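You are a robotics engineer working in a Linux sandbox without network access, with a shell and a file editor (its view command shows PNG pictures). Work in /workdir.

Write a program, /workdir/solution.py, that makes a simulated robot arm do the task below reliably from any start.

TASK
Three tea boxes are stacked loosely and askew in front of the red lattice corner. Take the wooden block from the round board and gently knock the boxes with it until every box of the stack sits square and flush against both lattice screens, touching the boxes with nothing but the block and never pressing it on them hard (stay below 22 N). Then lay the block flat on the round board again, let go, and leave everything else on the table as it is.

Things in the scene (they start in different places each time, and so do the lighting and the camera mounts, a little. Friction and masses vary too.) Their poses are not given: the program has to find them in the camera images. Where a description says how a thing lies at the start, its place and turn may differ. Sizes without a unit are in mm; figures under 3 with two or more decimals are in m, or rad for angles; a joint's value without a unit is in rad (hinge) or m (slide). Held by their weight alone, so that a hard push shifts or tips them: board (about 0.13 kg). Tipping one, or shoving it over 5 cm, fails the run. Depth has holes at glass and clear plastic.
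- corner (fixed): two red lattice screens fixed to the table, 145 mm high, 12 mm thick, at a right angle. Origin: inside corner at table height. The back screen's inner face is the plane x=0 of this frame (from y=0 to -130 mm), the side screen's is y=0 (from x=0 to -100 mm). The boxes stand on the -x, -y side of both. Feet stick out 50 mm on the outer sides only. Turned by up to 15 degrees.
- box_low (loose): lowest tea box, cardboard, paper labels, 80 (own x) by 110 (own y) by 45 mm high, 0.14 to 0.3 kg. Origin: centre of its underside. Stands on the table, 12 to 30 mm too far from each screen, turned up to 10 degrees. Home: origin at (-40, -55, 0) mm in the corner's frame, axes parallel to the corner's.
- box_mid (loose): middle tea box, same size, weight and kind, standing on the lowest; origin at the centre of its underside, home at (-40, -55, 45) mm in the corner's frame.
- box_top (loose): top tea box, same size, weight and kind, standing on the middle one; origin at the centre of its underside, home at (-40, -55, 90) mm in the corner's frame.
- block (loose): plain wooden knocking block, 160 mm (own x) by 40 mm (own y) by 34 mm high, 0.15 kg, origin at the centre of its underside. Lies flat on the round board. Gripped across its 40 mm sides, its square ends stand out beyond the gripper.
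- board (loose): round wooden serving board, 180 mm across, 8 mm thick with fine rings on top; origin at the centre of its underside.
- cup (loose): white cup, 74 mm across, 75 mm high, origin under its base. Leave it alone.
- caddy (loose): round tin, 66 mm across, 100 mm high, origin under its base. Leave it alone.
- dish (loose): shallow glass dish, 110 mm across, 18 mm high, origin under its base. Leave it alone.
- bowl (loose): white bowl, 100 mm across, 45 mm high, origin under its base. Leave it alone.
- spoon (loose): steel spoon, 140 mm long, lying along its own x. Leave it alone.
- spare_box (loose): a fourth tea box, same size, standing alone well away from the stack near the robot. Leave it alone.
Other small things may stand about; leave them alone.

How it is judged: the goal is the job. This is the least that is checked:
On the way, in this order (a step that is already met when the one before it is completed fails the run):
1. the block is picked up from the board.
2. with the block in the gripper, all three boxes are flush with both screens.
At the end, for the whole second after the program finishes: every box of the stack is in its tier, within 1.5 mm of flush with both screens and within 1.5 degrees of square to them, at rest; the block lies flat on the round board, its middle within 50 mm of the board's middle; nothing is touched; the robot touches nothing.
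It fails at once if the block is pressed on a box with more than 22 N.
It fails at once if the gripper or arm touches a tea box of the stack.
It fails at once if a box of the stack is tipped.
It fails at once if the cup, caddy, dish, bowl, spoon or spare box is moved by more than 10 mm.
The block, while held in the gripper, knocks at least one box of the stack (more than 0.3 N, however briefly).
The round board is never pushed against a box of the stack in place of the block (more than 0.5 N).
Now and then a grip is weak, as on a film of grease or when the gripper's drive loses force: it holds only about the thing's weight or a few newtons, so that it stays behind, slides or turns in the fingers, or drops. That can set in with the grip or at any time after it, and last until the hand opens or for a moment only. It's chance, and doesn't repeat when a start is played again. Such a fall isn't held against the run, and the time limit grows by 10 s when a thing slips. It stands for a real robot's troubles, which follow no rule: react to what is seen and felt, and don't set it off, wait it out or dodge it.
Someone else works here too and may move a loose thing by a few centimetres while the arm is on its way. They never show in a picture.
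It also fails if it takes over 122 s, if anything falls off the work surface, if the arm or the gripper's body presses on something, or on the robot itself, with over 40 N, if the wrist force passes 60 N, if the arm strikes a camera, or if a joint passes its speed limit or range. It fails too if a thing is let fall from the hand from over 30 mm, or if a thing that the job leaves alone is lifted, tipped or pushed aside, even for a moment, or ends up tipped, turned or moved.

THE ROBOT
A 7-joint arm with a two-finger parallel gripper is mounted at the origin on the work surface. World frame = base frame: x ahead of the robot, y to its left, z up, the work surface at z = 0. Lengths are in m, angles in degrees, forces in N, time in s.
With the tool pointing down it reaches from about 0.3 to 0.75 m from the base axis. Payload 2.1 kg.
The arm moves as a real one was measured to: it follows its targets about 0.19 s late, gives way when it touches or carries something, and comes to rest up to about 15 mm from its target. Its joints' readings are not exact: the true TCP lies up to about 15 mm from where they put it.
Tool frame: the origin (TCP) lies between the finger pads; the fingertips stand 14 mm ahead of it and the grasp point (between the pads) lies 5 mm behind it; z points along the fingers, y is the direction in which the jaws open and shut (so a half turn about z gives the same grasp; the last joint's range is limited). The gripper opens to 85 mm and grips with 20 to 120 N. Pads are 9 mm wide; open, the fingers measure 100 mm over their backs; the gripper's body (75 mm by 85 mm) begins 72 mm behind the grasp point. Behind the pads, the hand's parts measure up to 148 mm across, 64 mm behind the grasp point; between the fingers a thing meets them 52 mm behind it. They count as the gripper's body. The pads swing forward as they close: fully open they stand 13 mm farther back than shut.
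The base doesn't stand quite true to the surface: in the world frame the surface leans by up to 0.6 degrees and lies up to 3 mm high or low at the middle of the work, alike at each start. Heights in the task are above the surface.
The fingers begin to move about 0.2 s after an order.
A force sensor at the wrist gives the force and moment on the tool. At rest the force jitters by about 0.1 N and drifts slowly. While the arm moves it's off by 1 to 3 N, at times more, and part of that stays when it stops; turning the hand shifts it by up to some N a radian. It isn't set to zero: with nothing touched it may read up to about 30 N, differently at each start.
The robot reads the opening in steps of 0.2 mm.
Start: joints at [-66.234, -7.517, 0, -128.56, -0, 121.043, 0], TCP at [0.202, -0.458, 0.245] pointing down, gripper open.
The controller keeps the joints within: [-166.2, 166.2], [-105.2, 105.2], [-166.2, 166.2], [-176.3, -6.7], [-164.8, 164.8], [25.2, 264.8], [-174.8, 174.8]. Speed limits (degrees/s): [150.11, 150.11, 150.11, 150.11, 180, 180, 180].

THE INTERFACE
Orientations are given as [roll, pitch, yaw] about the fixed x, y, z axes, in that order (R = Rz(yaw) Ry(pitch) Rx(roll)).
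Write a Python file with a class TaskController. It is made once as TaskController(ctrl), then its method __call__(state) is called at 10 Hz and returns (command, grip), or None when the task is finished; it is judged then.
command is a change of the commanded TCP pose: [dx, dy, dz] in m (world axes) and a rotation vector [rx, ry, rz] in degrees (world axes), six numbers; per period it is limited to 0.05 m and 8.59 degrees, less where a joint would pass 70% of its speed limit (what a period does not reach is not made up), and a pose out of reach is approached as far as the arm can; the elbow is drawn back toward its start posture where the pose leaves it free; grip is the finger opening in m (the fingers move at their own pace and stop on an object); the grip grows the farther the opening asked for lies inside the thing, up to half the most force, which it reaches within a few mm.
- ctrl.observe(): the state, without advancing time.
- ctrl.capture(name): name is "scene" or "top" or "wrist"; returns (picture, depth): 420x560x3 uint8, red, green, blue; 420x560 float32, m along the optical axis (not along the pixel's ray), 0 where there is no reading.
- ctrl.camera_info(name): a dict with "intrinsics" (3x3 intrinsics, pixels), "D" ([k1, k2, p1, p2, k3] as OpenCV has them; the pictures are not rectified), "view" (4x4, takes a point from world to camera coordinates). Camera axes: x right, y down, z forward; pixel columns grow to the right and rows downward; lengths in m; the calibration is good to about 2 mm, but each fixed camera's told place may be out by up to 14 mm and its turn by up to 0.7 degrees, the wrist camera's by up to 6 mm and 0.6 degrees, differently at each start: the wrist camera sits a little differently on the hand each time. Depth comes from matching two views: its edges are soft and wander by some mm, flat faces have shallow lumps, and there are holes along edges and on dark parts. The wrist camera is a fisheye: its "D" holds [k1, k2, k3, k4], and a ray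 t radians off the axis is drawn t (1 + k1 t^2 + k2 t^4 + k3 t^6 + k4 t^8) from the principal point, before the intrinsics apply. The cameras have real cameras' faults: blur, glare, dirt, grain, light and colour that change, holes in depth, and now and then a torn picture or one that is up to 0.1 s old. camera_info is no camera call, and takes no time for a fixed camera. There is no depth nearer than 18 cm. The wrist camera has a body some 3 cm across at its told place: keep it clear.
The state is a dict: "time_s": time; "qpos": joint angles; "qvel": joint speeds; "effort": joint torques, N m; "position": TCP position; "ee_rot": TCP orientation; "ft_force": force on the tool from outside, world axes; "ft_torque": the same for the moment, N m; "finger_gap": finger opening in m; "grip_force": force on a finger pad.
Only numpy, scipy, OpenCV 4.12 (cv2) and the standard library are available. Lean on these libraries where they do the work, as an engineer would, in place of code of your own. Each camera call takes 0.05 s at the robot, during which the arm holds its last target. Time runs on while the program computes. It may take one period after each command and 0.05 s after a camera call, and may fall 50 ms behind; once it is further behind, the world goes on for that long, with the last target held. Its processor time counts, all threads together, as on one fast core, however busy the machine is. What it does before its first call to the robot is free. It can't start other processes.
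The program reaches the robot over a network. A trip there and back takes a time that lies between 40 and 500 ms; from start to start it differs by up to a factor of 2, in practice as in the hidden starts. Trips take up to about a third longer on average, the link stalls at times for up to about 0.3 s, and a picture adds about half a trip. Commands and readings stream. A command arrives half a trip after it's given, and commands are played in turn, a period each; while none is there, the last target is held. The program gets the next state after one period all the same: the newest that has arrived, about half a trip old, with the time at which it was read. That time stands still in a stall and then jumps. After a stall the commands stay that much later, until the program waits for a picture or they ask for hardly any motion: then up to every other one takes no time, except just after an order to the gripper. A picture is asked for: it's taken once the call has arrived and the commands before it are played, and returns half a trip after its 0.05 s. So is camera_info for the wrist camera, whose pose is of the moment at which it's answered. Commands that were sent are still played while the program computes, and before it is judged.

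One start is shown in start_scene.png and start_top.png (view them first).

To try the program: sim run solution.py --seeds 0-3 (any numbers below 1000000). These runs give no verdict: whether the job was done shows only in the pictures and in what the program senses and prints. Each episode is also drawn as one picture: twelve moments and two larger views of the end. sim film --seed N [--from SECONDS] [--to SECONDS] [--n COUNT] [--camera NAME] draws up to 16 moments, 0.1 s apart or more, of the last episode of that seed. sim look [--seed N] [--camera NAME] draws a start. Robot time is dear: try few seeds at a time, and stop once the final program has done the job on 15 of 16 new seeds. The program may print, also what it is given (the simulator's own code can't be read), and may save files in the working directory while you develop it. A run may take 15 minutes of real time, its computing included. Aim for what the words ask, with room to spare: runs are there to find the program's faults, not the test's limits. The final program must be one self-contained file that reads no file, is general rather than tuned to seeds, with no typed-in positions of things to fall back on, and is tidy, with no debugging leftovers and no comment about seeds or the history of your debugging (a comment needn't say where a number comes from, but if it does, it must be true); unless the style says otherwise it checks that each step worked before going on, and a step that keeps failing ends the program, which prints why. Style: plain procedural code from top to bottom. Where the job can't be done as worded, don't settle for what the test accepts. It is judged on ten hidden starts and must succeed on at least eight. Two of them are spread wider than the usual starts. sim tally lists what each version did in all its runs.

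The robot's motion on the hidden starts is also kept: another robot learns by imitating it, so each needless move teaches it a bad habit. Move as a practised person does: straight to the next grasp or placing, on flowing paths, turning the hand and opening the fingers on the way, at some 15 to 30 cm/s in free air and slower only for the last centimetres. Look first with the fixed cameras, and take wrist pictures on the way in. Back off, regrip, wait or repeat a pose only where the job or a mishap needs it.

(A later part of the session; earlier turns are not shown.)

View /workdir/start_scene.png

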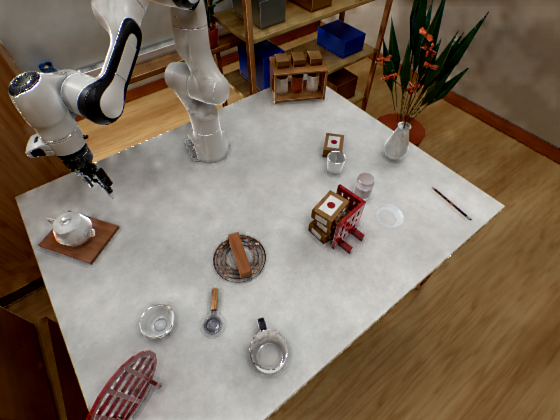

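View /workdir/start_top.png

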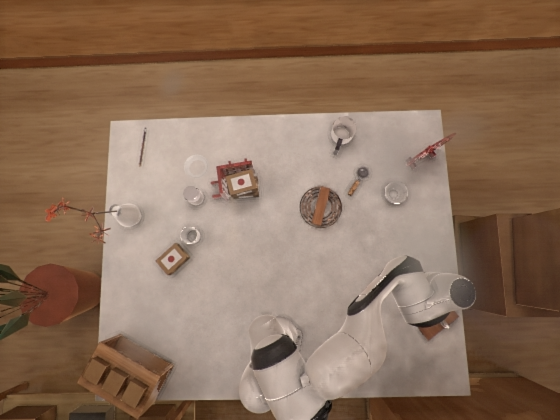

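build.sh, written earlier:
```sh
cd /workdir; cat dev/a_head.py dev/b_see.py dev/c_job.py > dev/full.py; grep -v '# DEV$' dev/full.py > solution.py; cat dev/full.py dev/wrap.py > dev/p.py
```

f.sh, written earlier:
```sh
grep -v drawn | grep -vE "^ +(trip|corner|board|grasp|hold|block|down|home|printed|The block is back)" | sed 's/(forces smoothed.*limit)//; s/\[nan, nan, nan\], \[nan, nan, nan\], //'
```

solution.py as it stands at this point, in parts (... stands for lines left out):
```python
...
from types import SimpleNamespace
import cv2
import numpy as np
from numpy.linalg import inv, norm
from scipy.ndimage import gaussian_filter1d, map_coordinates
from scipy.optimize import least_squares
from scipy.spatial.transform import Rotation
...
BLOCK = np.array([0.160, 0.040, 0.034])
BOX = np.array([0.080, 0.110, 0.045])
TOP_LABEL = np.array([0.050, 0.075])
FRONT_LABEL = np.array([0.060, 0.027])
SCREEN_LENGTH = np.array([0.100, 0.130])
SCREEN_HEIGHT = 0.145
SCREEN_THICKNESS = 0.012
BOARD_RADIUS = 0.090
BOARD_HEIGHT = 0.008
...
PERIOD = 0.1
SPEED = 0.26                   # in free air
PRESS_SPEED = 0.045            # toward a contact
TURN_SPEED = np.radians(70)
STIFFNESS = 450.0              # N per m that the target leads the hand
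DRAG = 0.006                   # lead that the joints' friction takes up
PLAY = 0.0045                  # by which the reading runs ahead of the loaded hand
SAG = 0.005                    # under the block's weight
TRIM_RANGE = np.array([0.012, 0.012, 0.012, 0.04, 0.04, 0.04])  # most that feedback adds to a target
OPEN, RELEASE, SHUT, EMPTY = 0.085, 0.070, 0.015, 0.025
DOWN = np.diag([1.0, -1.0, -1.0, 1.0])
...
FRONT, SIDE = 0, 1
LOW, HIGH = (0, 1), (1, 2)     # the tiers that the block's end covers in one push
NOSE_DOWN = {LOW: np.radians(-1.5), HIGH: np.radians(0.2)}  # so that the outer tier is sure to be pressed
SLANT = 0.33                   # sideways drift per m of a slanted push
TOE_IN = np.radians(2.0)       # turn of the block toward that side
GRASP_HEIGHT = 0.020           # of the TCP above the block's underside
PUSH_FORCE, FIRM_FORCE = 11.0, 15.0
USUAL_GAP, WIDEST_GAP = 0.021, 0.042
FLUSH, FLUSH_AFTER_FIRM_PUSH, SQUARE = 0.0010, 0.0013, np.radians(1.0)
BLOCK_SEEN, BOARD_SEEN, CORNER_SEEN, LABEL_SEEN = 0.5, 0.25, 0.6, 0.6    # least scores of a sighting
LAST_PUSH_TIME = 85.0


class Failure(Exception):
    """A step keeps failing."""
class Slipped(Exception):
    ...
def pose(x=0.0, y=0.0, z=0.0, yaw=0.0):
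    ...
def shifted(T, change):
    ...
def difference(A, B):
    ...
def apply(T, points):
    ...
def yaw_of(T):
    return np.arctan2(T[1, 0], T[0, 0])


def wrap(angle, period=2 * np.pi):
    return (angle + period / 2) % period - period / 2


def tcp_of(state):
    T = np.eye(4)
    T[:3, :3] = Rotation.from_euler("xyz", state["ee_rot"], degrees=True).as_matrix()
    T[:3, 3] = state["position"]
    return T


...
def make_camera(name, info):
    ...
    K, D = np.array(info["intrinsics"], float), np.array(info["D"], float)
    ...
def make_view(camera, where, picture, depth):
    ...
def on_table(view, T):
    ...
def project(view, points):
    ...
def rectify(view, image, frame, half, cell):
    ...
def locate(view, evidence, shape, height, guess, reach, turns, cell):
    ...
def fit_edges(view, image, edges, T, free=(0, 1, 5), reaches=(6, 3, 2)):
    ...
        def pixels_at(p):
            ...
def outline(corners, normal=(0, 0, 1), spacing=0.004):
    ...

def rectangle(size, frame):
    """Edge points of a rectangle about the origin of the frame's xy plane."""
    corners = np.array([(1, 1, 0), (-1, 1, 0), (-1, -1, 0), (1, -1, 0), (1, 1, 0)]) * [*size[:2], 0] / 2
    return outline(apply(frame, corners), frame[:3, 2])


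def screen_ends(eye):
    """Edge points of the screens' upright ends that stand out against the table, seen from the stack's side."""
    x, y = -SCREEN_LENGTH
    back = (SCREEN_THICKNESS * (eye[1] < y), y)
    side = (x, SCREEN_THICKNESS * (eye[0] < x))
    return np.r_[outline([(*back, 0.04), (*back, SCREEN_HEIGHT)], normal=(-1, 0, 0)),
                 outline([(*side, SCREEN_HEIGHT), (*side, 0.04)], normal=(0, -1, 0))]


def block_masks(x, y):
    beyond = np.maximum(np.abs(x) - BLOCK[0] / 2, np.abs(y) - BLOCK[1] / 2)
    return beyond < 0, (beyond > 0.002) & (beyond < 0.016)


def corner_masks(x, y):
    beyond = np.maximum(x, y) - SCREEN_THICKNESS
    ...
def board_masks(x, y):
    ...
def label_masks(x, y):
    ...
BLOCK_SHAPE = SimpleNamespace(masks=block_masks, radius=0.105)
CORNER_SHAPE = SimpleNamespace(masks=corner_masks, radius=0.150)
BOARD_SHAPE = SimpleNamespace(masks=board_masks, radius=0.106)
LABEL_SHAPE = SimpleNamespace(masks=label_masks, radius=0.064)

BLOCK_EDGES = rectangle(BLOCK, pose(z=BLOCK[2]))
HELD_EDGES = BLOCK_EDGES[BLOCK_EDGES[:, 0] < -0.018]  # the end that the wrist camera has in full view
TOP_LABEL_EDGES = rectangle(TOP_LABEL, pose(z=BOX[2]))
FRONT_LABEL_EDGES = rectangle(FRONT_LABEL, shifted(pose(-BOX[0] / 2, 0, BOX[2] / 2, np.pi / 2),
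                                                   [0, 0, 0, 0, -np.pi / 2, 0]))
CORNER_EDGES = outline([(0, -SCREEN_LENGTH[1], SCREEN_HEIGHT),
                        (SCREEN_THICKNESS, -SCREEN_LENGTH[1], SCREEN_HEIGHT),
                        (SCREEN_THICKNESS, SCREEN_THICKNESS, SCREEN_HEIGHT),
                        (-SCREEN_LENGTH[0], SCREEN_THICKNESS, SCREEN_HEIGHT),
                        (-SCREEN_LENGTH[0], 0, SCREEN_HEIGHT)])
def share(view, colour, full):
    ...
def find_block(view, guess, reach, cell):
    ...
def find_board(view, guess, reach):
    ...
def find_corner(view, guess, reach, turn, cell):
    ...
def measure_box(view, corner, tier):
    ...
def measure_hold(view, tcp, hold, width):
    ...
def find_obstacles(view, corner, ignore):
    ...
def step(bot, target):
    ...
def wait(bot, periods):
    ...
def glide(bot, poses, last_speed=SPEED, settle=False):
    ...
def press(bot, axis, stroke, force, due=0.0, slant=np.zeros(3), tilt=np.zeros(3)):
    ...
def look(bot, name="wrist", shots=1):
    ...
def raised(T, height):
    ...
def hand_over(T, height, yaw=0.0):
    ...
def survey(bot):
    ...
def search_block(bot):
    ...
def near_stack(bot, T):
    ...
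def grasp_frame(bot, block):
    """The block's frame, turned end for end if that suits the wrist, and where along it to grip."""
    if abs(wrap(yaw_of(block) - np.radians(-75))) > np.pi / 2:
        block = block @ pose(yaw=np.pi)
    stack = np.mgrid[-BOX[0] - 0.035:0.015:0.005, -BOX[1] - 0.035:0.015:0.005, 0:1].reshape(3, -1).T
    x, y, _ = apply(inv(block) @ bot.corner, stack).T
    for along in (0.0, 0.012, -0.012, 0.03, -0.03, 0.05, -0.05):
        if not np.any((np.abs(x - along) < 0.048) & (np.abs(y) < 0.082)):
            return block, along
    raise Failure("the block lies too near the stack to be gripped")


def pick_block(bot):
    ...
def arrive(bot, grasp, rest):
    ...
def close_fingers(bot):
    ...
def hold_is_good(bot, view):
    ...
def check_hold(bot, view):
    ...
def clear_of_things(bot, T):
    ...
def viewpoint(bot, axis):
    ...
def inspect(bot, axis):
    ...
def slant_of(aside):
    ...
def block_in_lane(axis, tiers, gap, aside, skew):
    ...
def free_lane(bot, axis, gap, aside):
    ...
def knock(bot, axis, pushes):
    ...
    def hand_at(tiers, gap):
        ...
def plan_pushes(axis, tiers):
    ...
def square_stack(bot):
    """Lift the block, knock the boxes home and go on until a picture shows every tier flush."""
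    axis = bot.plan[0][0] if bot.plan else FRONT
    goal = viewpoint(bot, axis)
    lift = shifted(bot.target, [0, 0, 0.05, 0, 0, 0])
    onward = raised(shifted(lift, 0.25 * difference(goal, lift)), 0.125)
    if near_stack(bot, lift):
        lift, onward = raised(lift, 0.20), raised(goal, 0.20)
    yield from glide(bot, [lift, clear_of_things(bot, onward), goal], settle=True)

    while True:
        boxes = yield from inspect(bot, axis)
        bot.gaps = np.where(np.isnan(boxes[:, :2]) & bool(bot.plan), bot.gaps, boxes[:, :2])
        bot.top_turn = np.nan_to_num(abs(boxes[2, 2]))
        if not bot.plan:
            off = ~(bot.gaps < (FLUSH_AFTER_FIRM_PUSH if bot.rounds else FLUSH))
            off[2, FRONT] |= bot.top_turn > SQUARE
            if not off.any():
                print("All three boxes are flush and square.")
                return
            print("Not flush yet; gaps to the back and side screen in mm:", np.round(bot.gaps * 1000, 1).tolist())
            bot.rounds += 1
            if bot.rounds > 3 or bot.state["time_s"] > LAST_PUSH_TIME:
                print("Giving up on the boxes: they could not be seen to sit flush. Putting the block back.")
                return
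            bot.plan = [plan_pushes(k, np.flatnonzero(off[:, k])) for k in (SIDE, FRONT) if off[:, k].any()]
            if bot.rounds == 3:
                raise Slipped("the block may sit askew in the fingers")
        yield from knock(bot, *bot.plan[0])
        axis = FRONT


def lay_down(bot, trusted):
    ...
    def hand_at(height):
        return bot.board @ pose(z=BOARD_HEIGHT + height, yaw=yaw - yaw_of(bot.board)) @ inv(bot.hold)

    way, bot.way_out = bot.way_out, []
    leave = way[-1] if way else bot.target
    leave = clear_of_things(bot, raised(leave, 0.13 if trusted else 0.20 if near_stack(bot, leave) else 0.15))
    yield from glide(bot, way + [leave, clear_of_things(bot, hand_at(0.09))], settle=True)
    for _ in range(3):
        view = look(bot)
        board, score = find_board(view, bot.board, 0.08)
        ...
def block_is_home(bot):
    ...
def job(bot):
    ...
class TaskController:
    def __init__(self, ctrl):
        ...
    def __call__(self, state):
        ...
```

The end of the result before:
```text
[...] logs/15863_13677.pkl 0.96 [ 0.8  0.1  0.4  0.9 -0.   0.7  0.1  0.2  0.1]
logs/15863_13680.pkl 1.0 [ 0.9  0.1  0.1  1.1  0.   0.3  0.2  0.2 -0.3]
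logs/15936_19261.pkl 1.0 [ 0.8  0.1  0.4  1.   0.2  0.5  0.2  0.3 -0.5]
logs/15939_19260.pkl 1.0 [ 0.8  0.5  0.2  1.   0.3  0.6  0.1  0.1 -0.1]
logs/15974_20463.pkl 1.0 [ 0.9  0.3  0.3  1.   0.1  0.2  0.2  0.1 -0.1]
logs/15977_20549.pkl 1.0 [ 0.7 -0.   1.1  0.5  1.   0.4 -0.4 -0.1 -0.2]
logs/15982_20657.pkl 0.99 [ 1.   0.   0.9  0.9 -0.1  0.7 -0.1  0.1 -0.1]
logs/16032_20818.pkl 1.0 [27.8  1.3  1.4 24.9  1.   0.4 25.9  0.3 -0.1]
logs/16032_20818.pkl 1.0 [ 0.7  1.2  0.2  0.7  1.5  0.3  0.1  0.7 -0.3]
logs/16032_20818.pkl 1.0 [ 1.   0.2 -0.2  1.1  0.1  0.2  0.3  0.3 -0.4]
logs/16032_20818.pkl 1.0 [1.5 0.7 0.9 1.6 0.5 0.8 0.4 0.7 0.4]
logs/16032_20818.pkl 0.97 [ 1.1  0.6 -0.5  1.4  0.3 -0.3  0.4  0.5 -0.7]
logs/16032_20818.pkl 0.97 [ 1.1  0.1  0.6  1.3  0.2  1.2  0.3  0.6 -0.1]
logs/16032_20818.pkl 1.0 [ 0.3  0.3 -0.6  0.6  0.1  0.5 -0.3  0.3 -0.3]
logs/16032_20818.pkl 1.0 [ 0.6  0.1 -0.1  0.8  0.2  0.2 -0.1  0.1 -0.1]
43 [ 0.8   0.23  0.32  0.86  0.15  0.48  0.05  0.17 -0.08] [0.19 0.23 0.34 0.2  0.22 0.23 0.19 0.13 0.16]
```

```bash
cd /workdir; sed -i 's|shifted(pose(-BOX\[0\] / 2, 0, BOX\[2\] / 2, np.pi / 2),|shifted(pose(-FRONT_LABEL_OUT, 0, BOX[2] / 2, np.pi / 2),|' dev/b_see.py; sed -i 's|^FRONT_LABEL = .*|&\nFRONT_LABEL_OUT = 0.0406        # from the middle of the box|' dev/a_head.py; sh dev/build.sh; grep -n FRONT_LABEL_OUT solution.py; sim run dev/p.py --seeds 42,43,46,50,51,52,53,54 > dev/o.txt; sh dev/f.sh < dev/o.txt
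```

```text
26:FRONT_LABEL_OUT = 0.0406        # from the middle of the box
284:FRONT_LABEL_EDGES = rectangle(FRONT_LABEL, shifted(pose(-FRONT_LABEL_OUT, 0, BOX[2] / 2, np.pi / 2),
seed 42: ran (31.76 s, 0.28 s of it while the program computed)
  peaks : {'wrist_N': 12.34, 'joint_speed': 0.51}
      boxes [[19.49, 17.52, -5.63]] 0
      push 1 (0, 1) skew 0.0 gap 57 past -1.8 True t 11.4833
      push 1 (1, 2) skew 0.0 gap 33 past -4.1 True t 14.1833
      boxes [[28.83, 0.04, 0.4], [27.77, 0.12, 0.38], [17.21, 0.03, -0.26]] 0
      push 0 (0, 1) skew 0.0 gap 44 past 2.7 True t 19.7583
      push 0 (1, 2) skew 0.0 gap 32 past 2.4 True t 22.7583
      boxes [[0.22, 0.18, 0.37], [0.27, 0.24, 0.51], [-0.13, 0.07, -0.13]] 0
    All three boxes are flush and square.
    LOG /workdir/logs/16217_26912.pkl
seed 43: ran (41.39 s, 0.29 s of it while the program computed)
  peaks : {'wrist_N': 14.67, 'joint_speed': 0.44}
      boxes [[26.39, 27.15, -9.75]] 0
      push 1 (0, 1) skew 0.0 gap 57 past -2.8 True t 12.7667
      push 1 (1, 2) skew 0.0 gap 42 past -2.5 True t 15.8667
      boxes [[27.68, 1.22, -0.93], [34.22, 0.48, 0.38], [40.62, 0.27, -0.17]] 0
      push 0 (0, 1) skew 0.0 gap 56 past -4.4 True t 22.1667
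      push 0 (1, 2) skew 0.0 gap 56 past -4.1 True t 25.7667
      boxes [[0.34, 1.5, 0.05], [0.6, 0.6, 0.64], [0.18, 0.22, 0.2]] 0
    Not flush yet; gaps to the back and side screen in mm: [[0.3, 1.5], [0.6, 0.6], [0.2, 0.2]]
      push 1 (0, 1) skew 0.0 gap 23 past -1.9 True t 31.0417
      boxes [[0.13, 0.3, 0.03], [0.46, 0.22, 0.79], [0.18, 0.15, 0.06]] 0
    All three boxes are flush and square.
    LOG /workdir/logs/16230_26911.pkl
seed 46: ran (31.18 s, 0.21 s of it while the program computed)
  peaks : {'wrist_N': 12.87, 'joint_speed': 0.38}
      boxes [[15.89, 29.53, 5.37]] 0
      push 1 (0, 1) skew 0.0 gap 57 past 0.1 True t 10.75
      push 1 (1, 2) skew 0.0 gap 45 past -2.2 True t 13.85
      boxes [[5.52, -0.04, 0.54], [11.41, 0.27, 0.45], [4.47, 0.41, -0.44]] 0
      push 0 (0, 1) skew 0.0 gap 26 past -0.1 True t 19.075
      push 0 (1, 2) skew 0.0 gap 23 past -0.6 True t 21.975
      boxes [[0.11, 0.05, 0.34], [0.32, 0.42, 0.05], [-0.12, 0.53, -0.01]] 0
    All three boxes are flush and square.
    LOG /workdir/logs/16213_26913.pkl
seed 50: ran (32.24 s, 0.41 s of it while the program computed)
  peaks : {'wrist_N': 12.63, 'joint_speed': 0.4}
      boxes [[25.75, 30.34, 8.7]] 0
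      push 1 (0, 1) skew 0.0 gap 57 past -4.5 True t 10.6
      push 1 (1, 2) skew 0.0 gap 45 past -5.7 True t 13.5917
      boxes [[26.99, 1.23, 1.19], [24.37, 0.62, 0.37], [25.54, 0.65, -0.03]] 0
      push 0 (0, 1) skew 0.0 gap 42 past -2.8 True t 19.65
      push 0 (1, 2) skew 0.0 gap 41 past -3.2 True t 22.7417
      boxes [[0.13, 0.36, 0.16], [0.41, 0.31, 0.37], [0.13, 0.24, -0.34]] 0
    All three boxes are flush and square.
    LOG /workdir/logs/16217_26914.pkl
seed 51: ran (34.81 s, 0.24 s of it while the program computed)
  peaks : {'wrist_N': 13.28, 'joint_speed': 0.47}
      boxes [[28.58, 18.59, 8.87]] 0
      push 1 (0, 1) skew 0.0 gap 57 past -1.8 True t 11.3333
      push 1 (1, 2) skew 0.0 gap 34 past -3.5 True t 14.3333
      boxes [[10.93, 0.56, 0.02], [17.58, -0.24, 0.63], [24.18, 0.12, -0.11]] 0
      push 0 (0, 1) skew -20.0 gap 39 past 2.1 True t 20.925
      push 0 (1, 2) skew -20.0 gap 39 past 2.0 True t 24.5333
      boxes [[-0.17, -0.34, 0.56], [0.04, -0.31, 0.78], [0.07, 0.22, -0.19]] 0
    All three boxes are flush and square.
    LOG /workdir/logs/16263_27989.pkl
seed 52: ran (40.43 s, 0.09 s of it while the program computed)
  peaks : {'wrist_N': 15.1, 'joint_speed': 0.49}
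      boxes [[28.06, 29.07, -7.76]] 0
      push 1 (0, 1) skew 0.0 gap 57 past 0.8 True t 12.0917
      push 1 (1, 2) skew 0.0 gap 44 past -0.2 True t 15.2917
      boxes [[19.41, 0.53, -0.63], [25.05, 0.06, 0.71], [30.17, 0.4, -0.67]] 0
      push 0 (0, 1) skew 0.0 gap 45 past -2.3 True t 21.2667
      push 0 (1, 2) skew 0.0 gap 45 past -1.4 True t 24.7667
      boxes [[0.0, 1.08, -0.01], [-0.04, -0.45, 0.76], [-0.23, 0.2, -0.33]] 0
    Not flush yet; gaps to the back and side screen in mm: [[0.0, 1.1], [-0.0, -0.4], [-0.2, 0.2]]
      push 1 (0, 1) skew 0.0 gap 23 past 0.6 True t 30.3583
      boxes [[0.07, 0.13, 0.14], [0.21, -0.07, 0.38], [-0.18, 0.19, -0.11]] 0
    All three boxes are flush and square.
    LOG /workdir/logs/16270_28099.pkl
seed 53: ran (38.88 s, 0.1 s of it while the program computed)
  peaks : {'wrist_N': 14.94, 'joint_speed': 0.54}
      boxes [[19.3, 18.85, 5.41]] 0
      push 1 (0, 1) skew 0.0 gap 57 past -1.4 True t 12.1
      push 1 (1, 2) skew 0.0 gap 34 past -1.5 True t 15.3
      boxes [[24.97, 1.28, 1.64], [6.68, 1.14, -1.46], [12.85, 0.42, 0.25]] 0
      push 0 (0, 1) skew 0.0 gap 40 past 0.3 True t 21.1333
      push 0 (1, 2) skew 0.0 gap 28 past 0.2 True t 23.9333
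      boxes [[0.44, 0.45, 0.45], [0.02, 2.15, 0.26], [-0.02, 0.23, -0.09]] 0
    Not flush yet; gaps to the back and side screen in mm: [[0.4, 0.5], [0.0, 2.2], [-0.0, 0.2]]
      push 1 (0, 1) skew 0.0 gap 23 past 0.2 True t 29.275
      boxes [[0.31, -0.03, 0.24], [0.0, -0.05, 0.38], [-0.07, 0.1, -0.22]] 0
    All three boxes are flush and square.
    LOG /workdir/logs/16268_28152.pkl
seed 54: ran (40.58 s, 0.49 s of it while the program computed)
  peaks : {'wrist_N': 12.54, 'joint_speed': 0.43}
      boxes [[27.43, 27.11, -2.04]] 0
      push 1 (0, 1) skew 0.0 gap 57 past 1.1 True t 12.0833
      push 1 (1, 2) skew 0.0 gap 42 past -0.5 True t 15.4917
      boxes [[32.16, 0.14, -0.43], [nan, nan, nan], [39.17, 0.16, -0.62]] 0
      push 0 (0, 1) skew 0.0 gap 57 past 1.6 False t 23.1083
      push 0 (0, 1) skew 0.0 gap 26 past 1.8 True t 26.7833
      push 0 (1, 2) skew 0.0 gap 54 past 2.0 True t 30.675
      boxes [[0.42, 0.33, 0.55], [0.34, 0.23, 0.39], [-0.11, 0.49, -0.38]] 0
    All three boxes are flush and square.
    LOG /workdir/logs/16279_28630.pkl
8 run
```

```bash
cd /workdir; python3 - <<'E'
s=open('dev/b_see.py').read()
a=s.index("def screen_ends");b=s.index("def block_masks")
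s=s[:a]+'''def screen_ends(eye):
    """Edge points of the screens' upright ends, if the eye is far enough in front to see both clear of the stack."""
    x, y = -SCREEN_LENGTH
    if eye[0] > -0.2:
        return np.zeros((0, 9))
    back, side = (SCREEN_THICKNESS * (eye[1] < y), y), (x, SCREEN_THICKNESS)
    return np.r_[outline([(*back, 0.04), (*back, SCREEN_HEIGHT)], normal=(-1, 0, 0)),
                 outline([(*side, SCREEN_HEIGHT), (*side, 0.04)], normal=(0, -1, 0))]


'''+s[b:]
open('dev/b_see.py','w').write(s)
s=open('dev/c_job.py').read()
s=s.replace('''    if abs(wrap(yaw_of(block) - np.radians(-75))) > np.pi / 2:''','''    easy = np.clip(yaw_of(bot.target), np.radians(-75), np.radians(-30))
    if np.cos(yaw_of(block) - easy) < 0:''')
s=s.replace("find_board(view, bot.board, 0.08)","find_board(view, bot.board, 0.10)")
s=s.replace('''            if not off.any():
                print("All three boxes are flush and square.")
                return
            print("Not flush yet; gaps to the back and side screen in mm:", np.round(bot.gaps * 1000, 1).tolist())
''','''            print("Gaps to the back and side screen, from the bottom up, in mm:", np.round(bot.gaps * 1000, 1).tolist())
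            if not off.any():
                print("All three boxes are flush and square.")
                return
''')
open('dev/c_job.py','w').write(s)
s=open('dev/b_see.py').read()
a=s.index("def wrap");b=s.index("def tcp_of");s=s[:a]+s[b:]
open('dev/b_see.py','w').write(s)
s=open('dev/a_head.py').read()
s=s.replace("0.021, 0.042","0.021, 0.044").replace("0.0010, 0.0013","0.0011, 0.0013")
open('dev/a_head.py','w').write(s)
E
sh dev/build.sh; cat solution.py; awk 'length>120{print FILENAME": "FNR}' solution.py
```

```text
"""Knock three stacked tea boxes square into the lattice corner with a wooden block.

The block is gripped at its middle and kept level. Its end is pressed on two tiers at a
time, first toward the side screen and then toward the back screen, and the wrist camera
checks every tier before the block goes back on its board.

The job is one generator, job(), that yields a command each period. Poses are 4x4
matrices in the robot's frame; lengths are in m, angles in rad, forces in N.
"""
from types import SimpleNamespace

import cv2
import numpy as np
from numpy.linalg import inv, norm
from scipy.ndimage import gaussian_filter1d, map_coordinates
from scipy.optimize import least_squares
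from scipy.spatial.transform import Rotation

cv2.setNumThreads(1)

# The things.
BLOCK = np.array([0.160, 0.040, 0.034])
BOX = np.array([0.080, 0.110, 0.045])
TOP_LABEL = np.array([0.050, 0.075])
FRONT_LABEL = np.array([0.060, 0.027])
FRONT_LABEL_OUT = 0.0406        # from the middle of the box
SCREEN_LENGTH = np.array([0.100, 0.130])
SCREEN_HEIGHT = 0.145
SCREEN_THICKNESS = 0.012
BOARD_RADIUS = 0.090
BOARD_HEIGHT = 0.008

# The arm.
PERIOD = 0.1
SPEED = 0.26                   # in free air
PRESS_SPEED = 0.045            # toward a contact
TURN_SPEED = np.radians(70)
STIFFNESS = 450.0              # N per m that the target leads the hand
DRAG = 0.006                   # lead that the joints' friction takes up
PLAY = 0.0045                  # by which the reading runs ahead of the loaded hand
SAG = 0.005                    # under the block's weight
TRIM_RANGE = np.array([0.012, 0.012, 0.012, 0.04, 0.04, 0.04])  # most that feedback adds to a target
OPEN, RELEASE, SHUT, EMPTY = 0.085, 0.070, 0.015, 0.025
DOWN = np.diag([1.0, -1.0, -1.0, 1.0])

# The job. A push is named by the corner's axis along which it goes.
FRONT, SIDE = 0, 1
LOW, HIGH = (0, 1), (1, 2)     # the tiers that the block's end covers in one push
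NOSE_DOWN = {LOW: np.radians(-1.5), HIGH: np.radians(0.2)}  # so that the outer tier is sure to be pressed
SLANT = 0.33                   # sideways drift per m of a slanted push
TOE_IN = np.radians(2.0)       # turn of the block toward that side
GRASP_HEIGHT = 0.020           # of the TCP above the block's underside
PUSH_FORCE, FIRM_FORCE = 11.0, 15.0
USUAL_GAP, WIDEST_GAP = 0.021, 0.044
FLUSH, FLUSH_AFTER_FIRM_PUSH, SQUARE = 0.0011, 0.0013, np.radians(1.0)
BLOCK_SEEN, BOARD_SEEN, CORNER_SEEN, LABEL_SEEN = 0.5, 0.25, 0.6, 0.6    # least scores of a sighting
LAST_PUSH_TIME = 85.0


class Failure(Exception):
    """A step keeps failing."""


class Slipped(Exception):
    """The block has shifted in the fingers or left them."""


# ---------------------------------------------------------------- poses

def pose(x=0.0, y=0.0, z=0.0, yaw=0.0):
    return shifted(np.eye(4), [x, y, z, 0.0, 0.0, yaw])


def shifted(T, change):
    """T moved by change[:3] and turned about its origin by change[3:], in the outer axes."""
    out = T.copy()
    out[:3, 3] += change[:3]
    out[:3, :3] = Rotation.from_rotvec(change[3:]).as_matrix() @ T[:3, :3]
    return out


def difference(A, B):
    """The change that takes B to A."""
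    turn = Rotation.from_matrix(A[:3, :3] @ B[:3, :3].T).as_rotvec()
    return np.r_[A[:3, 3] - B[:3, 3], turn]


def apply(T, points):
    return np.asarray(points) @ T[:3, :3].T + T[:3, 3]


def yaw_of(T):
    return np.arctan2(T[1, 0], T[0, 0])


def tcp_of(state):
    T = np.eye(4)
    T[:3, :3] = Rotation.from_euler("xyz", state["ee_rot"], degrees=True).as_matrix()
    T[:3, 3] = state["position"]
    return T


# ---------------------------------------------------------------- pictures

def make_camera(name, info):
    """A camera's lens, with the ray of every second pixel."""
    K, D = np.array(info["intrinsics"], float), np.array(info["D"], float)
    lens = cv2.fisheye if name == "wrist" else cv2
    pixels = np.mgrid[0:420:2, 0:560:2][::-1].reshape(2, -1).T.astype(np.float32)
    rays = lens.undistortPoints(pixels[:, None].copy(), K, D).reshape(210, 280, 2)
    rays = np.dstack([rays, np.ones((210, 280))])
    return SimpleNamespace(K=K, D=D, lens=lens, rays=rays, pose=inv(info["view"]), on_wrist=name == "wrist")


def make_view(camera, where, picture, depth):
    """A picture with the table's frame, heights above it and white-balanced colours."""
    depth = depth[::2, ::2]
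    points = apply(where, camera.rays * depth[..., None])
    work = (depth > 0) & (np.hypot(points[..., 0] - 0.5, points[..., 1]) < 0.5)
    flat = work & (np.abs(points[..., 2]) < 0.035)
    if flat.sum() < 1500:
        return None
    sample = points[flat][::5]
    near = np.ones(len(sample), bool)
    for tolerance in (0.012, 0.007, 0.004, 0.004):
        plane = np.linalg.lstsq(np.c_[sample[near, :2], np.ones(near.sum())], sample[near, 2], rcond=None)[0]
        near = np.abs(sample[:, :2] @ plane[:2] + plane[2] - sample[:, 2]) < tolerance
    table = shifted(pose(z=plane[2]), [0, 0, 0, plane[1], -plane[0], 0])
    points = apply(inv(table), points)
    points[depth == 0] = np.nan
    white = np.median(picture[::2, ::2][work & (np.abs(points[..., 2]) < 0.005)][::7], axis=0)
    r, g, b = cv2.split(picture.astype(np.float32) / np.maximum(white, 1).astype(np.float32))
    height = cv2.resize(points[..., 2].astype(np.float32), (560, 420), interpolation=cv2.INTER_NEAREST)
    return SimpleNamespace(camera=camera, pose=where, table=table, points=points, height=height,
                           red=r - 2 * g + b, brown=r - b, pale=b + 0.5 * g - 0.3 * r, light=(r + g + b) / 3)


def on_table(view, T):
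    """T's place and turn on the table as this view sees it."""
    local = inv(view.table) @ T
    return view.table @ pose(local[0, 3], local[1, 3], 0.0, yaw_of(local))


def project(view, points):
    local = apply(inv(view.pose), points).reshape(-1, 1, 3)
    zero = np.zeros(3)
    return view.camera.lens.projectPoints(local, zero, zero, view.camera.K, view.camera.D)[0][:, 0]


def rectify(view, image, frame, half, cell):
    """The image as it falls on the frame's xy plane, in cells out to half on each side."""
    n = int(half / cell)
    local = inv(view.pose) @ frame
    to_ray = np.c_[local[:3, :2] * cell, apply(local, [-n * cell, -n * cell, 0.0])]
    maps = view.camera.lens.initUndistortRectifyMap(
        view.camera.K, view.camera.D, inv(to_ray), np.eye(3), (2 * n + 1, 2 * n + 1), cv2.CV_32FC1)
    return cv2.remap(image.astype(np.float32), *maps, cv2.INTER_LINEAR)


def locate(view, evidence, shape, height, guess, reach, turns, cell):
    """Search the table round guess for a shape that lies at a height.

    shape.masks(x, y) gives masks of where the evidence should and should not be.
    Returns the pose on the table and a score from 0 to 1.
    """
    guess = on_table(view, guess)
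    n = int(shape.radius / cell)
    plan = rectify(view, evidence, guess @ pose(z=height), reach + n * cell, cell)
    y, x = np.mgrid[-n:n + 1, -n:n + 1] * cell
    best = (-np.inf, None, None)
    for turn in turns:
        c, s = np.cos(turn), np.sin(turn)
        inside, outside = shape.masks(c * x + s * y, c * y - s * x)
        template = (inside / inside.sum() - outside / outside.sum()).astype(np.float32)
        scores = cv2.matchTemplate(plan, template, cv2.TM_CCORR)
        _, score, _, place = cv2.minMaxLoc(scores)
        if score > best[0]:
            best = (score, (np.array(place) - len(scores) // 2) * cell, turn)
    return guess @ pose(*best[1], 0.0, best[2]), best[0]


def fit_edges(view, image, edges, T, free=(0, 1, 5), reaches=(6, 3, 2)):
    """Move T, along the free ones of its six axes, until the image falls off across its edges.

    edges holds a point, an outward and a lengthwise direction in each row.
    Returns the pose and, for each point, whether it sits on an edge.
    """
    free = list(free)
    points = edges[:, :3]
    for reach in reaches:
        def pixels_at(p):
            return project(view, apply(T, p))
        pixels = pixels_at(points)
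        slopes = np.stack([pixels_at(points + 1e-4 * axis) - pixels for axis in np.eye(3)], axis=2) / 1e-4
        along = np.einsum("nij,nj->ni", slopes, edges[:, 6:9])
        along /= norm(along, axis=1, keepdims=True)
        across = along[:, ::-1] * [1, -1]
        across *= np.sign(np.einsum("ni,nij,nj->n", across, slopes, edges[:, 3:6]))[:, None]

        steps = np.arange(-reach - 2, reach + 2.01, 0.25)
        line = pixels[:, None] + across[:, None] * steps[:, None]
        profile = sum(map_coordinates(image, (line + k * along[:, None])[..., ::-1].T, order=1, mode="nearest").T
                      for k in (-2, -1, 0, 1, 2)) / 5
        fall = -gaussian_filter1d(profile, 3.0, axis=1, order=1)[:, 8:-8] * 4
        offset, strength = steps[8:-8][fall.argmax(axis=1)], fall.max(axis=1)
        seen = (strength > max(0.012, 0.25 * np.median(strength))) & (np.abs(offset) < reach)
        if seen.sum() < 10:
            return T, np.zeros(len(edges), bool)

        normal = np.einsum("ni,nij->nj", across, slopes)
        jacobian = np.c_[normal, np.cross(points, normal)][:, free]
        prior = np.diag(np.array([30, 30, 30, 3, 3, 3])[free])
        A, b = np.r_[jacobian[seen], prior], np.r_[offset[seen], np.zeros(len(free))]
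        change = np.zeros(6)
        change[free] = least_squares(lambda v: A @ v - b, np.zeros(len(free)), jac=lambda v: A.copy(),
                                     loss="soft_l1", f_scale=0.3, x_scale="jac", max_nfev=15).x
        T = T @ shifted(np.eye(4), change)
    return T, seen & (np.abs(jacobian @ change[free] - offset) < 0.8)


# ---------------------------------------------------------------- the things' shapes

def outline(corners, normal=(0, 0, 1), spacing=0.004):
    """Edge points of a path that runs anticlockwise about the normal: point, outward, along."""
    rows = []
    for a, b in zip(np.array(corners[:-1], float), np.array(corners[1:], float)):
        length = norm(b - a)
        along = (b - a) / length
        for s in np.linspace(0.004, length - 0.004, max(2, int(length / spacing))):
            rows.append(np.r_[a + s * along, np.cross(along, normal), along])
    return np.array(rows)


def rectangle(size, frame):
    """Edge points of a rectangle about the origin of the frame's xy plane."""
    corners = np.array([(1, 1, 0), (-1, 1, 0), (-1, -1, 0), (1, -1, 0), (1, 1, 0)]) * [*size[:2], 0] / 2
    return outline(apply(frame, corners), frame[:3, 2])


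def screen_ends(eye):
    """Edge points of the screens' upright ends, if the eye is far enough in front to see both clear of the stack."""
    x, y = -SCREEN_LENGTH
    if eye[0] > -0.2:
        return np.zeros((0, 9))
    back, side = (SCREEN_THICKNESS * (eye[1] < y), y), (x, SCREEN_THICKNESS)
    return np.r_[outline([(*back, 0.04), (*back, SCREEN_HEIGHT)], normal=(-1, 0, 0)),
                 outline([(*side, SCREEN_HEIGHT), (*side, 0.04)], normal=(0, -1, 0))]


def block_masks(x, y):
    beyond = np.maximum(np.abs(x) - BLOCK[0] / 2, np.abs(y) - BLOCK[1] / 2)
    return beyond < 0, (beyond > 0.002) & (beyond < 0.016)


def corner_masks(x, y):
    beyond = np.maximum(x, y) - SCREEN_THICKNESS
    short = np.maximum(-SCREEN_LENGTH[0] - x, -SCREEN_LENGTH[1] - y)
    band = (beyond > -SCREEN_THICKNESS) & (beyond < 0.012) & (short < 0.012)
    inside = band & (beyond < 0) & (short < 0)
    return inside, band & ~inside


def board_masks(x, y):
    beyond = np.hypot(x, y) - BOARD_RADIUS
    return (beyond > -0.008) & (beyond < 0), (beyond > 0.003) & (beyond < 0.014)


def label_masks(x, y):
    beyond = np.maximum(np.abs(x) - TOP_LABEL[0] / 2, np.abs(y) - TOP_LABEL[1] / 2)
    return (beyond > 0) & (beyond < 0.012), (beyond < 0) & (beyond > -0.010)


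BLOCK_SHAPE = SimpleNamespace(masks=block_masks, radius=0.105)
CORNER_SHAPE = SimpleNamespace(masks=corner_masks, radius=0.150)
BOARD_SHAPE = SimpleNamespace(masks=board_masks, radius=0.106)
LABEL_SHAPE = SimpleNamespace(masks=label_masks, radius=0.064)

BLOCK_EDGES = rectangle(BLOCK, pose(z=BLOCK[2]))
HELD_EDGES = BLOCK_EDGES[BLOCK_EDGES[:, 0] < -0.018]  # the end that the wrist camera has in full view
TOP_LABEL_EDGES = rectangle(TOP_LABEL, pose(z=BOX[2]))
FRONT_LABEL_EDGES = rectangle(FRONT_LABEL, shifted(pose(-FRONT_LABEL_OUT, 0, BOX[2] / 2, np.pi / 2),
                                                   [0, 0, 0, 0, -np.pi / 2, 0]))
CORNER_EDGES = outline([(0, -SCREEN_LENGTH[1], SCREEN_HEIGHT),
                        (SCREEN_THICKNESS, -SCREEN_LENGTH[1], SCREEN_HEIGHT),
                        (SCREEN_THICKNESS, SCREEN_THICKNESS, SCREEN_HEIGHT),
                        (-SCREEN_LENGTH[0], SCREEN_THICKNESS, SCREEN_HEIGHT),
                        (-SCREEN_LENGTH[0], 0, SCREEN_HEIGHT)])


# ---------------------------------------------------------------- finding the things

def share(view, colour, full):
    """How strongly each pixel has a colour, from 0 to 1, whatever its brightness."""
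    return np.clip(colour / (view.light + 0.1) / full, 0, 1)


def find_block(view, guess, reach, cell):
    """The block's pose and how sure it is."""
    wooden = share(view, view.brown, 0.25)
    evidence = (0.5 + 0.5 * wooden) * ((view.height > 0.018) & (view.height < 0.060))
    if view.camera.on_wrist:
        # Where depth is missing the colour decides; the dark hand hides things and counts neither way.
        evidence = np.where(np.isnan(view.height), np.maximum(wooden, 0.5 * (view.light < 0.5)), evidence)
    block, score = locate(view, evidence, BLOCK_SHAPE, BOARD_HEIGHT + BLOCK[2], guess, reach,
                          np.radians(np.arange(-90, 90, 5)), cell)

    # It lies on the board, unless it was dropped: then it may be on the table or on the board's rim.
    x, y, z = apply(inv(block) @ view.table, view.points.reshape(-1, 3)).T
    top = (np.abs(x) < 0.065) & (np.abs(y) < 0.012) & (z > 0.02) & (z < 0.065)
    base, slope = BOARD_HEIGHT, 0.0
    if top.sum() > 80 and np.ptp(x[top]) > 0.09:
        slope, height = np.polyfit(x[top], z[top], 1)
        base, slope = height - BLOCK[2], slope if abs(slope) > 0.03 else 0.0
    block = block @ shifted(pose(z=base), [0, 0, 0, 0, -slope, 0])
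    fitted, on_edge = fit_edges(view, view.brown, BLOCK_EDGES, block,
                                reaches=(6, 3, 2) if view.camera.on_wrist else (3, 2))
    return (fitted if on_edge.mean() > 0.5 else block), score


def find_board(view, guess, reach):
    evidence = np.maximum(np.clip((1 - view.light) / 0.4, 0, 1), share(view, view.brown, 0.25))
    return locate(view, evidence, BOARD_SHAPE, BOARD_HEIGHT, guess, reach, [0.0], 0.003)


def find_corner(view, guess, reach, turn, cell):
    """The corner's pose and the share of its outline that is seen there."""
    other = (view.height < 0.06) | (view.height > 0.18)
    turns = np.radians(np.arange(-turn, turn + 1, 3))
    corner, _ = locate(view, share(view, view.red, 0.3) * ~other, CORNER_SHAPE, SCREEN_HEIGHT,
                       guess, reach, turns, cell)
    if not view.camera.on_wrist:
< truncated lines 332-587 >
...ck and square it, all but its pitch.
            hold = inv(tcp_of(bot.state)) @ block
            pitch = np.arctan2(hold[2, 0], hold[0, 0])
            bot.hold = shifted(pose(hold[0, 3], 0, hold[2, 3]) @ DOWN, [0, 0, 0, 0, -pitch, 0])
            bot.hold_tilt = None
            bot.width = BLOCK[1] if bot.state["finger_gap"] > 0.035 else BLOCK[2]
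            if bot.width < BLOCK[1]:
                print("The block has rolled onto its narrow side and will be laid down that way.")
            return
        print("The grasp missed; looking again.")
        bot.grip = OPEN
        yield from wait(bot, 4)
        yield from glide(bot, [above])
    raise Failure("the block could not be gripped")


def arrive(bot, grasp, rest):
    """Wait until the hand is at the grasp, nudging it there; False if it has come down on something."""
    for tick in range(bot.lag + 15):
        if bot.state["ft_force"][2] - rest > 5.0:
            return False
        error = difference(grasp, tcp_of(bot.state))
        if norm(error[:2]) < 0.010 and abs(error[2]) < 0.005:
            return True
        yield from step(bot, shifted(bot.target, 0.1 * error * (tick >= bot.lag)))
    return False


def close_fingers(bot):
    """Close the fingers; True if they stop on something as wide as the block."""
    bot.grip = SHUT
    for _ in range(bot.lag + 12):
        before = bot.state
        yield from wait(bot, 1)
        gap = bot.state["finger_gap"]
        stopped = bot.state["time_s"] > before["time_s"] and abs(gap - before["finger_gap"]) < 0.001
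        if gap < EMPTY:
            return False
        if gap < BLOCK[1] + 0.003 and (stopped or bot.state["grip_force"] > 30):
            return True
    return False


def hold_is_good(bot, view):
    """Whether the block sits in the fingers as it did. The first look after a grasp sets the standard."""
    slide, tilt = measure_hold(view, tcp_of(bot.state), bot.hold, bot.width)
    if bot.hold_tilt is None:
        good = abs(slide) < 0.014 and abs(tilt) < np.radians(9) and abs(bot.hold[0, 3] + slide) < 0.02
        if good:
            bot.hold, bot.hold_tilt = bot.hold @ pose(slide), tilt
        return good
    return abs(slide) < 0.005 and abs(tilt - bot.hold_tilt) < np.radians(6.5)


def check_hold(bot, view):
    if not hold_is_good(bot, view) and not hold_is_good(bot, look(bot, shots=3)):
        raise Slipped("the block is out of place in the fingers")


def clear_of_things(bot, T):
    """The hand's pose T, raised as far as the block needs to pass over the things near it."""
    place = (inv(bot.corner) @ T)[:2, 3]
    heights = np.sort(bot.obstacles[norm(bot.obstacles[:, :2] - place, axis=1) < 0.13, 2])
    return raised(T, bot.corner[2, 3] + heights[-3] + GRASP_HEIGHT + 0.03) if len(heights) > 3 else T


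def viewpoint(bot, axis):
    """Where the hand passes on its way to a lane: above the side lane, or between the two lanes."""
    if axis == SIDE:
        return clear_of_things(bot, hand_over(bot.corner @ pose(-0.110, -0.260), 0.17, np.radians(-68)))
    return clear_of_things(bot, hand_over(bot.corner @ pose(-0.200, -0.200), 0.135, np.radians(-45)))


def inspect(bot, axis):
    """From the viewpoint for an axis: place the corner anew, check the grip and measure the boxes in sight."""
    for attempt in range(4):
        view = look(bot, shots=3 if attempt else 1)
        corner, seen = find_corner(view, bot.corner, 0.075, 9, 0.003)
        if seen > CORNER_SEEN:
            boxes = np.array([measure_box(view, corner, tier) if axis == FRONT or tier == 2 else np.full(3, np.nan)
                              for tier in range(3)])
            # While pushes are still to come, an overhang may hide a lower label.
            if attempt or np.isfinite(boxes[2] if bot.plan else boxes).all():
                break
        elif attempt:
            yield from glide(bot, [shifted(bot.target, [-0.015, -0.015, 0.015, 0, 0, 0.1])], settle=True)
    else:
        raise Failure("the wrist camera doesn't show the corner")
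    # The arm's and the camera's errors turn with the hand, so each lane keeps the sighting made for it.
    bot.corner = bot.corner_for[axis] = corner
    bot.obstacles = np.r_[bot.obstacles, find_obstacles(view, corner, tcp_of(bot.state))]
    check_hold(bot, view)
    return boxes


def slant_of(aside):
    """Boxes that touch the other screen are pushed at a slant toward it, which keeps them there."""
    return SLANT if aside < 0.005 else 0.0


def block_in_lane(axis, tiers, gap, aside, skew):
    """The block's pose in the corner's frame when its leading end is a gap short of the boxes' home.

    It is aimed at boxes that stand aside from the other screen by so much. With a skew it
    bears on an upright edge, and its tail is swung toward the open side of the stack.
    """
    handed = 1 if axis == FRONT else -1
    across = -BOX[1 - axis] / 2 - aside + slant_of(aside) * (0.008 - gap)
    yaw = axis * np.pi / 2 + handed * (skew + TOE_IN * bool(slant_of(aside)))
    nose = pose(*np.roll([-BOX[axis] - gap, across], axis), tiers[1] * BOX[2] + 0.002, yaw)
    nose = nose @ shifted(np.eye(4), [0, 0, 0, 0, NOSE_DOWN[tiers], 0])
    return nose @ pose(-BLOCK[0] / 2, handed * np.sign(skew) * BLOCK[1] / 2, -BLOCK[2] / 2, axis * np.pi)


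def free_lane(bot, axis, gap, aside):
    """The least skew at which the block's tail keeps clear of other things, and the gap to start from.

    Where there is little room the margins shrink, and in the end the gap too.
    """
    for margin, less in ((0.012, 0.0), (0.006, 0.004), (0.004, 0.010), (0.004, 0.018)):
        for skew in np.radians([0, 15, -12, 25, -20, 35]):
            hits = 0
            for along in (gap - less, gap / 2, 0.0):
                x, y, z = apply(inv(block_in_lane(axis, LOW, along, aside, skew)), bot.obstacles).T
                beside = np.maximum(np.abs(x) - BLOCK[0] / 2, np.abs(y) - BLOCK[1] / 2 - 0.004)
                hits += np.sum((beside < margin) & (z > -0.005))
            if hits < 5:
                return skew, gap - less
    raise Failure("there is no room for the block beside the stack")


def knock(bot, axis, pushes):
    """Push the boxes against one screen, two tiers at a time, and leave for the next picture."""
    corner = bot.corner_for[axis]
    forward = corner[:3, axis]
    # The hand dips its nose under load, the more so when it pushes away from the robot's base.
    outward = forward[:2] @ corner[:2, 3] / norm(corner[:2, 3])
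    tilt = np.cross(forward, corner[:3, 2]) * np.radians(0.08 + 0.11 * outward ** 2)

    def hand_at(tiers, gap):
        return corner @ block_in_lane(axis, tiers, gap, aside, skew) @ inv(bot.hold)

    last, short = None, 0.0    # the last push, and how far short of the boxes' home it was held up
    while pushes:
        tiers = pushes[0]
        widest = np.nan_to_num(bot.gaps[:, axis], nan=WIDEST_GAP + 0.005 * bot.rounds)
        gap = max(widest.max(), 0.008) + 0.015
        aside = np.nan_to_num(bot.gaps[list(tiers), 1 - axis], nan=USUAL_GAP).mean()
        slant = corner[:3, 1 - axis] * slant_of(aside)
        if last is None:
            skew, gap = free_lane(bot, axis, gap, aside)
        entry = clear_of_things(bot, hand_at(tiers, gap)) if last is None else hand_at(last, gap)
        yield from glide(bot, [entry, hand_at(tiers, gap)], 0.15)

        # Should the block slide back in the fingers, the hand must stop short of the top box.
        room = (0.043 if tiers == LOW else 0.052) - widest[2] - 0.02 * abs(skew) - 0.04 * bot.top_turn
        for beyond in (min(room, 0.012), 0.022):
            bot.way_out = [hand_at(tiers, gap)]
            due = gap - (0.005 if last is None else short + 0.003)
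            way, held = yield from press(bot, forward, gap + beyond - min(short, 0.0),
                                         FIRM_FORCE if bot.rounds else PUSH_FORCE, due, slant, tilt)
            if held:
                break
            gap += 0.028 - way
            yield from glide(bot, [hand_at(tiers, gap)], 0.15, settle=True)
            bot.way_out = []
            check_hold(bot, look(bot))
        else:
            raise Slipped("the block meets no resistance at the screen")
        short = gap - way
        bot.gaps[list(tiers), axis] = 0.0 if short < 0.010 else short
        last = pushes.pop(0)

    bot.plan.pop(0)
    out, bot.way_out = hand_at(last, max(short, 0.0) + 0.025), []
    yield from glide(bot, [out, clear_of_things(bot, out), viewpoint(bot, FRONT)], settle=True)


def plan_pushes(axis, tiers):
    """The pushes that reach the given tiers, from the bottom up."""
    return axis, [LOW] * (0 in tiers or 2 not in tiers) + [HIGH] * (2 in tiers)


def square_stack(bot):
    """Lift the block, knock the boxes home and go on until a picture shows every tier flush."""
    axis = bot.plan[0][0] if bot.plan else FRONT
    goal = viewpoint(bot, axis)
    lift = shifted(bot.target, [0, 0, 0.05, 0, 0, 0])
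    onward = raised(shifted(lift, 0.25 * difference(goal, lift)), 0.125)
    if near_stack(bot, lift):
        lift, onward = raised(lift, 0.20), raised(goal, 0.20)
    yield from glide(bot, [lift, clear_of_things(bot, onward), goal], settle=True)

    while True:
        boxes = yield from inspect(bot, axis)
        bot.gaps = np.where(np.isnan(boxes[:, :2]) & bool(bot.plan), bot.gaps, boxes[:, :2])
        bot.top_turn = np.nan_to_num(abs(boxes[2, 2]))
        if not bot.plan:
            off = ~(bot.gaps < (FLUSH_AFTER_FIRM_PUSH if bot.rounds else FLUSH))
            off[2, FRONT] |= bot.top_turn > SQUARE
            print("Gaps to the back and side screen, from the bottom up, in mm:", np.round(bot.gaps * 1000, 1).tolist())
            if not off.any():
                print("All three boxes are flush and square.")
                return
            bot.rounds += 1
            if bot.rounds > 3 or bot.state["time_s"] > LAST_PUSH_TIME:
                print("Giving up on the boxes: they could not be seen to sit flush. Putting the block back.")
                return
            bot.plan = [plan_pushes(k, np.flatnonzero(off[:, k])) for k in (SIDE, FRONT) if off[:, k].any()]
            if bot.rounds == 3:
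                raise Slipped("the block may sit askew in the fingers")
        yield from knock(bot, *bot.plan[0])
        axis = FRONT


def lay_down(bot, trusted):
    """Lay the block on the board and let go. If its hold isn't trusted, feel for the board from higher up."""
    yaw = np.clip(yaw_of(bot.target), np.radians(-120), np.radians(-30))

    def hand_at(height):
        return bot.board @ pose(z=BOARD_HEIGHT + height, yaw=yaw - yaw_of(bot.board)) @ inv(bot.hold)

    way, bot.way_out = bot.way_out, []
    leave = way[-1] if way else bot.target
    leave = clear_of_things(bot, raised(leave, 0.13 if trusted else 0.20 if near_stack(bot, leave) else 0.15))
    yield from glide(bot, way + [leave, clear_of_things(bot, hand_at(0.09))], settle=True)
    for _ in range(3):
        view = look(bot)
        board, score = find_board(view, bot.board, 0.10)
        if score > BOARD_SEEN:
            bot.board = board
            break
    else:
        raise Failure("the wrist camera doesn't show the board")

    trusted = trusted and hold_is_good(bot, view)
    height = 0.014 if trusted else 0.05
    yield from glide(bot, [hand_at(height + 0.02), hand_at(height)], 0.12)
    way, held = yield from press(bot, -bot.board[:3, 2], height + 0.015, 4.0 if trusted else 7.0)
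    if not held:
        print("The board wasn't felt, but the block is down at its level.")
    resting = tcp_of(bot.state)
    bot.block, bot.hold, bot.grip = resting @ bot.hold, None, RELEASE
    yield from step(bot, shifted(bot.target, [0, 0, resting[2, 3] - bot.target[2, 3], 0, 0, 0]))
    for _ in range(bot.lag + 15):
        if bot.state["finger_gap"] > BLOCK[1] + 0.004:
            return
        yield from wait(bot, 1)
    raise Failure("the fingers don't open")


def block_is_home(bot):
    """Lift the hand away and see that the block lies on the middle of the board."""
    yield from glide(bot, [shifted(bot.target, [0, 0, 0.10, 0, 0, 0])])
    for _ in range(2):
        view = look(bot)
        block, score = find_block(view, bot.block, 0.08, 0.003)
        board, board_score = find_board(view, bot.board, 0.05)
        if score > BLOCK_SEEN and board_score > BOARD_SEEN:
            bot.block, bot.board = block, board
            return norm((block - board)[:2, 3]) < 0.035
    return False


def job(bot):
    asked = bot.state["time_s"]
    wrist = bot.ctrl.camera_info("wrist")
    trip = bot.ctrl.observe()["time_s"] - asked    # the reading is half a trip old, so this is about half a trip
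    bot.lag = int(np.clip(round((2 * trip + 0.27) / PERIOD), 5, 9))    # periods until a command shows in the readings
    bot.mount = inv(tcp_of(bot.state)) @ inv(wrist["view"])
    bot.cameras = {name: make_camera(name, bot.ctrl.camera_info(name)) for name in ("top", "scene")}
    bot.cameras["wrist"] = make_camera("wrist", wrist)
    survey(bot)

    squared = False
    for _ in range(6):
        try:
            if bot.hold is not None:
                yield from lay_down(bot, trusted=False)
            yield from pick_block(bot)
            if not squared or near_stack(bot, bot.block):
                yield from square_stack(bot)
                squared = True
            yield from lay_down(bot, trusted=True)
            if (yield from block_is_home(bot)):
                print("The block is back on its board.")
                return
            print("The block isn't on the middle of the board; picking it up again.")
        except Slipped as slip:
            print(f"At {bot.state['time_s']:.1f} s {slip}; gripping it anew.")
            if bot.hold is None:
                yield from search_block(bot)
    raise Failure("the block keeps slipping or missing its place")


class TaskController:
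    def __init__(self, ctrl):
        self.bot = SimpleNamespace(
            ctrl=ctrl, grip=OPEN,
            hold=None,                       # the block's pose in the tool frame while it is held
            gaps=np.full((3, 2), np.nan),    # of each tier to the back and side screen, where known
            plan=[plan_pushes(SIDE, (0, 1, 2)), plan_pushes(FRONT, (0, 1, 2))],
            corner_for={},                   # the corner's pose as sighted for each axis
            rounds=0,                        # of pushes added after a check
            way_out=[])                      # poses that back the hand away from the stack
        self.steps = None

    def __call__(self, state):
        try:
            if self.steps is None:
                self.bot.state, self.bot.target = state, tcp_of(state)
                self.steps = job(self.bot)
                return next(self.steps)
            return self.steps.send(state)
        except StopIteration:
            return None
        except Failure as failure:
            print("Stopping:", failure)
            return None
```

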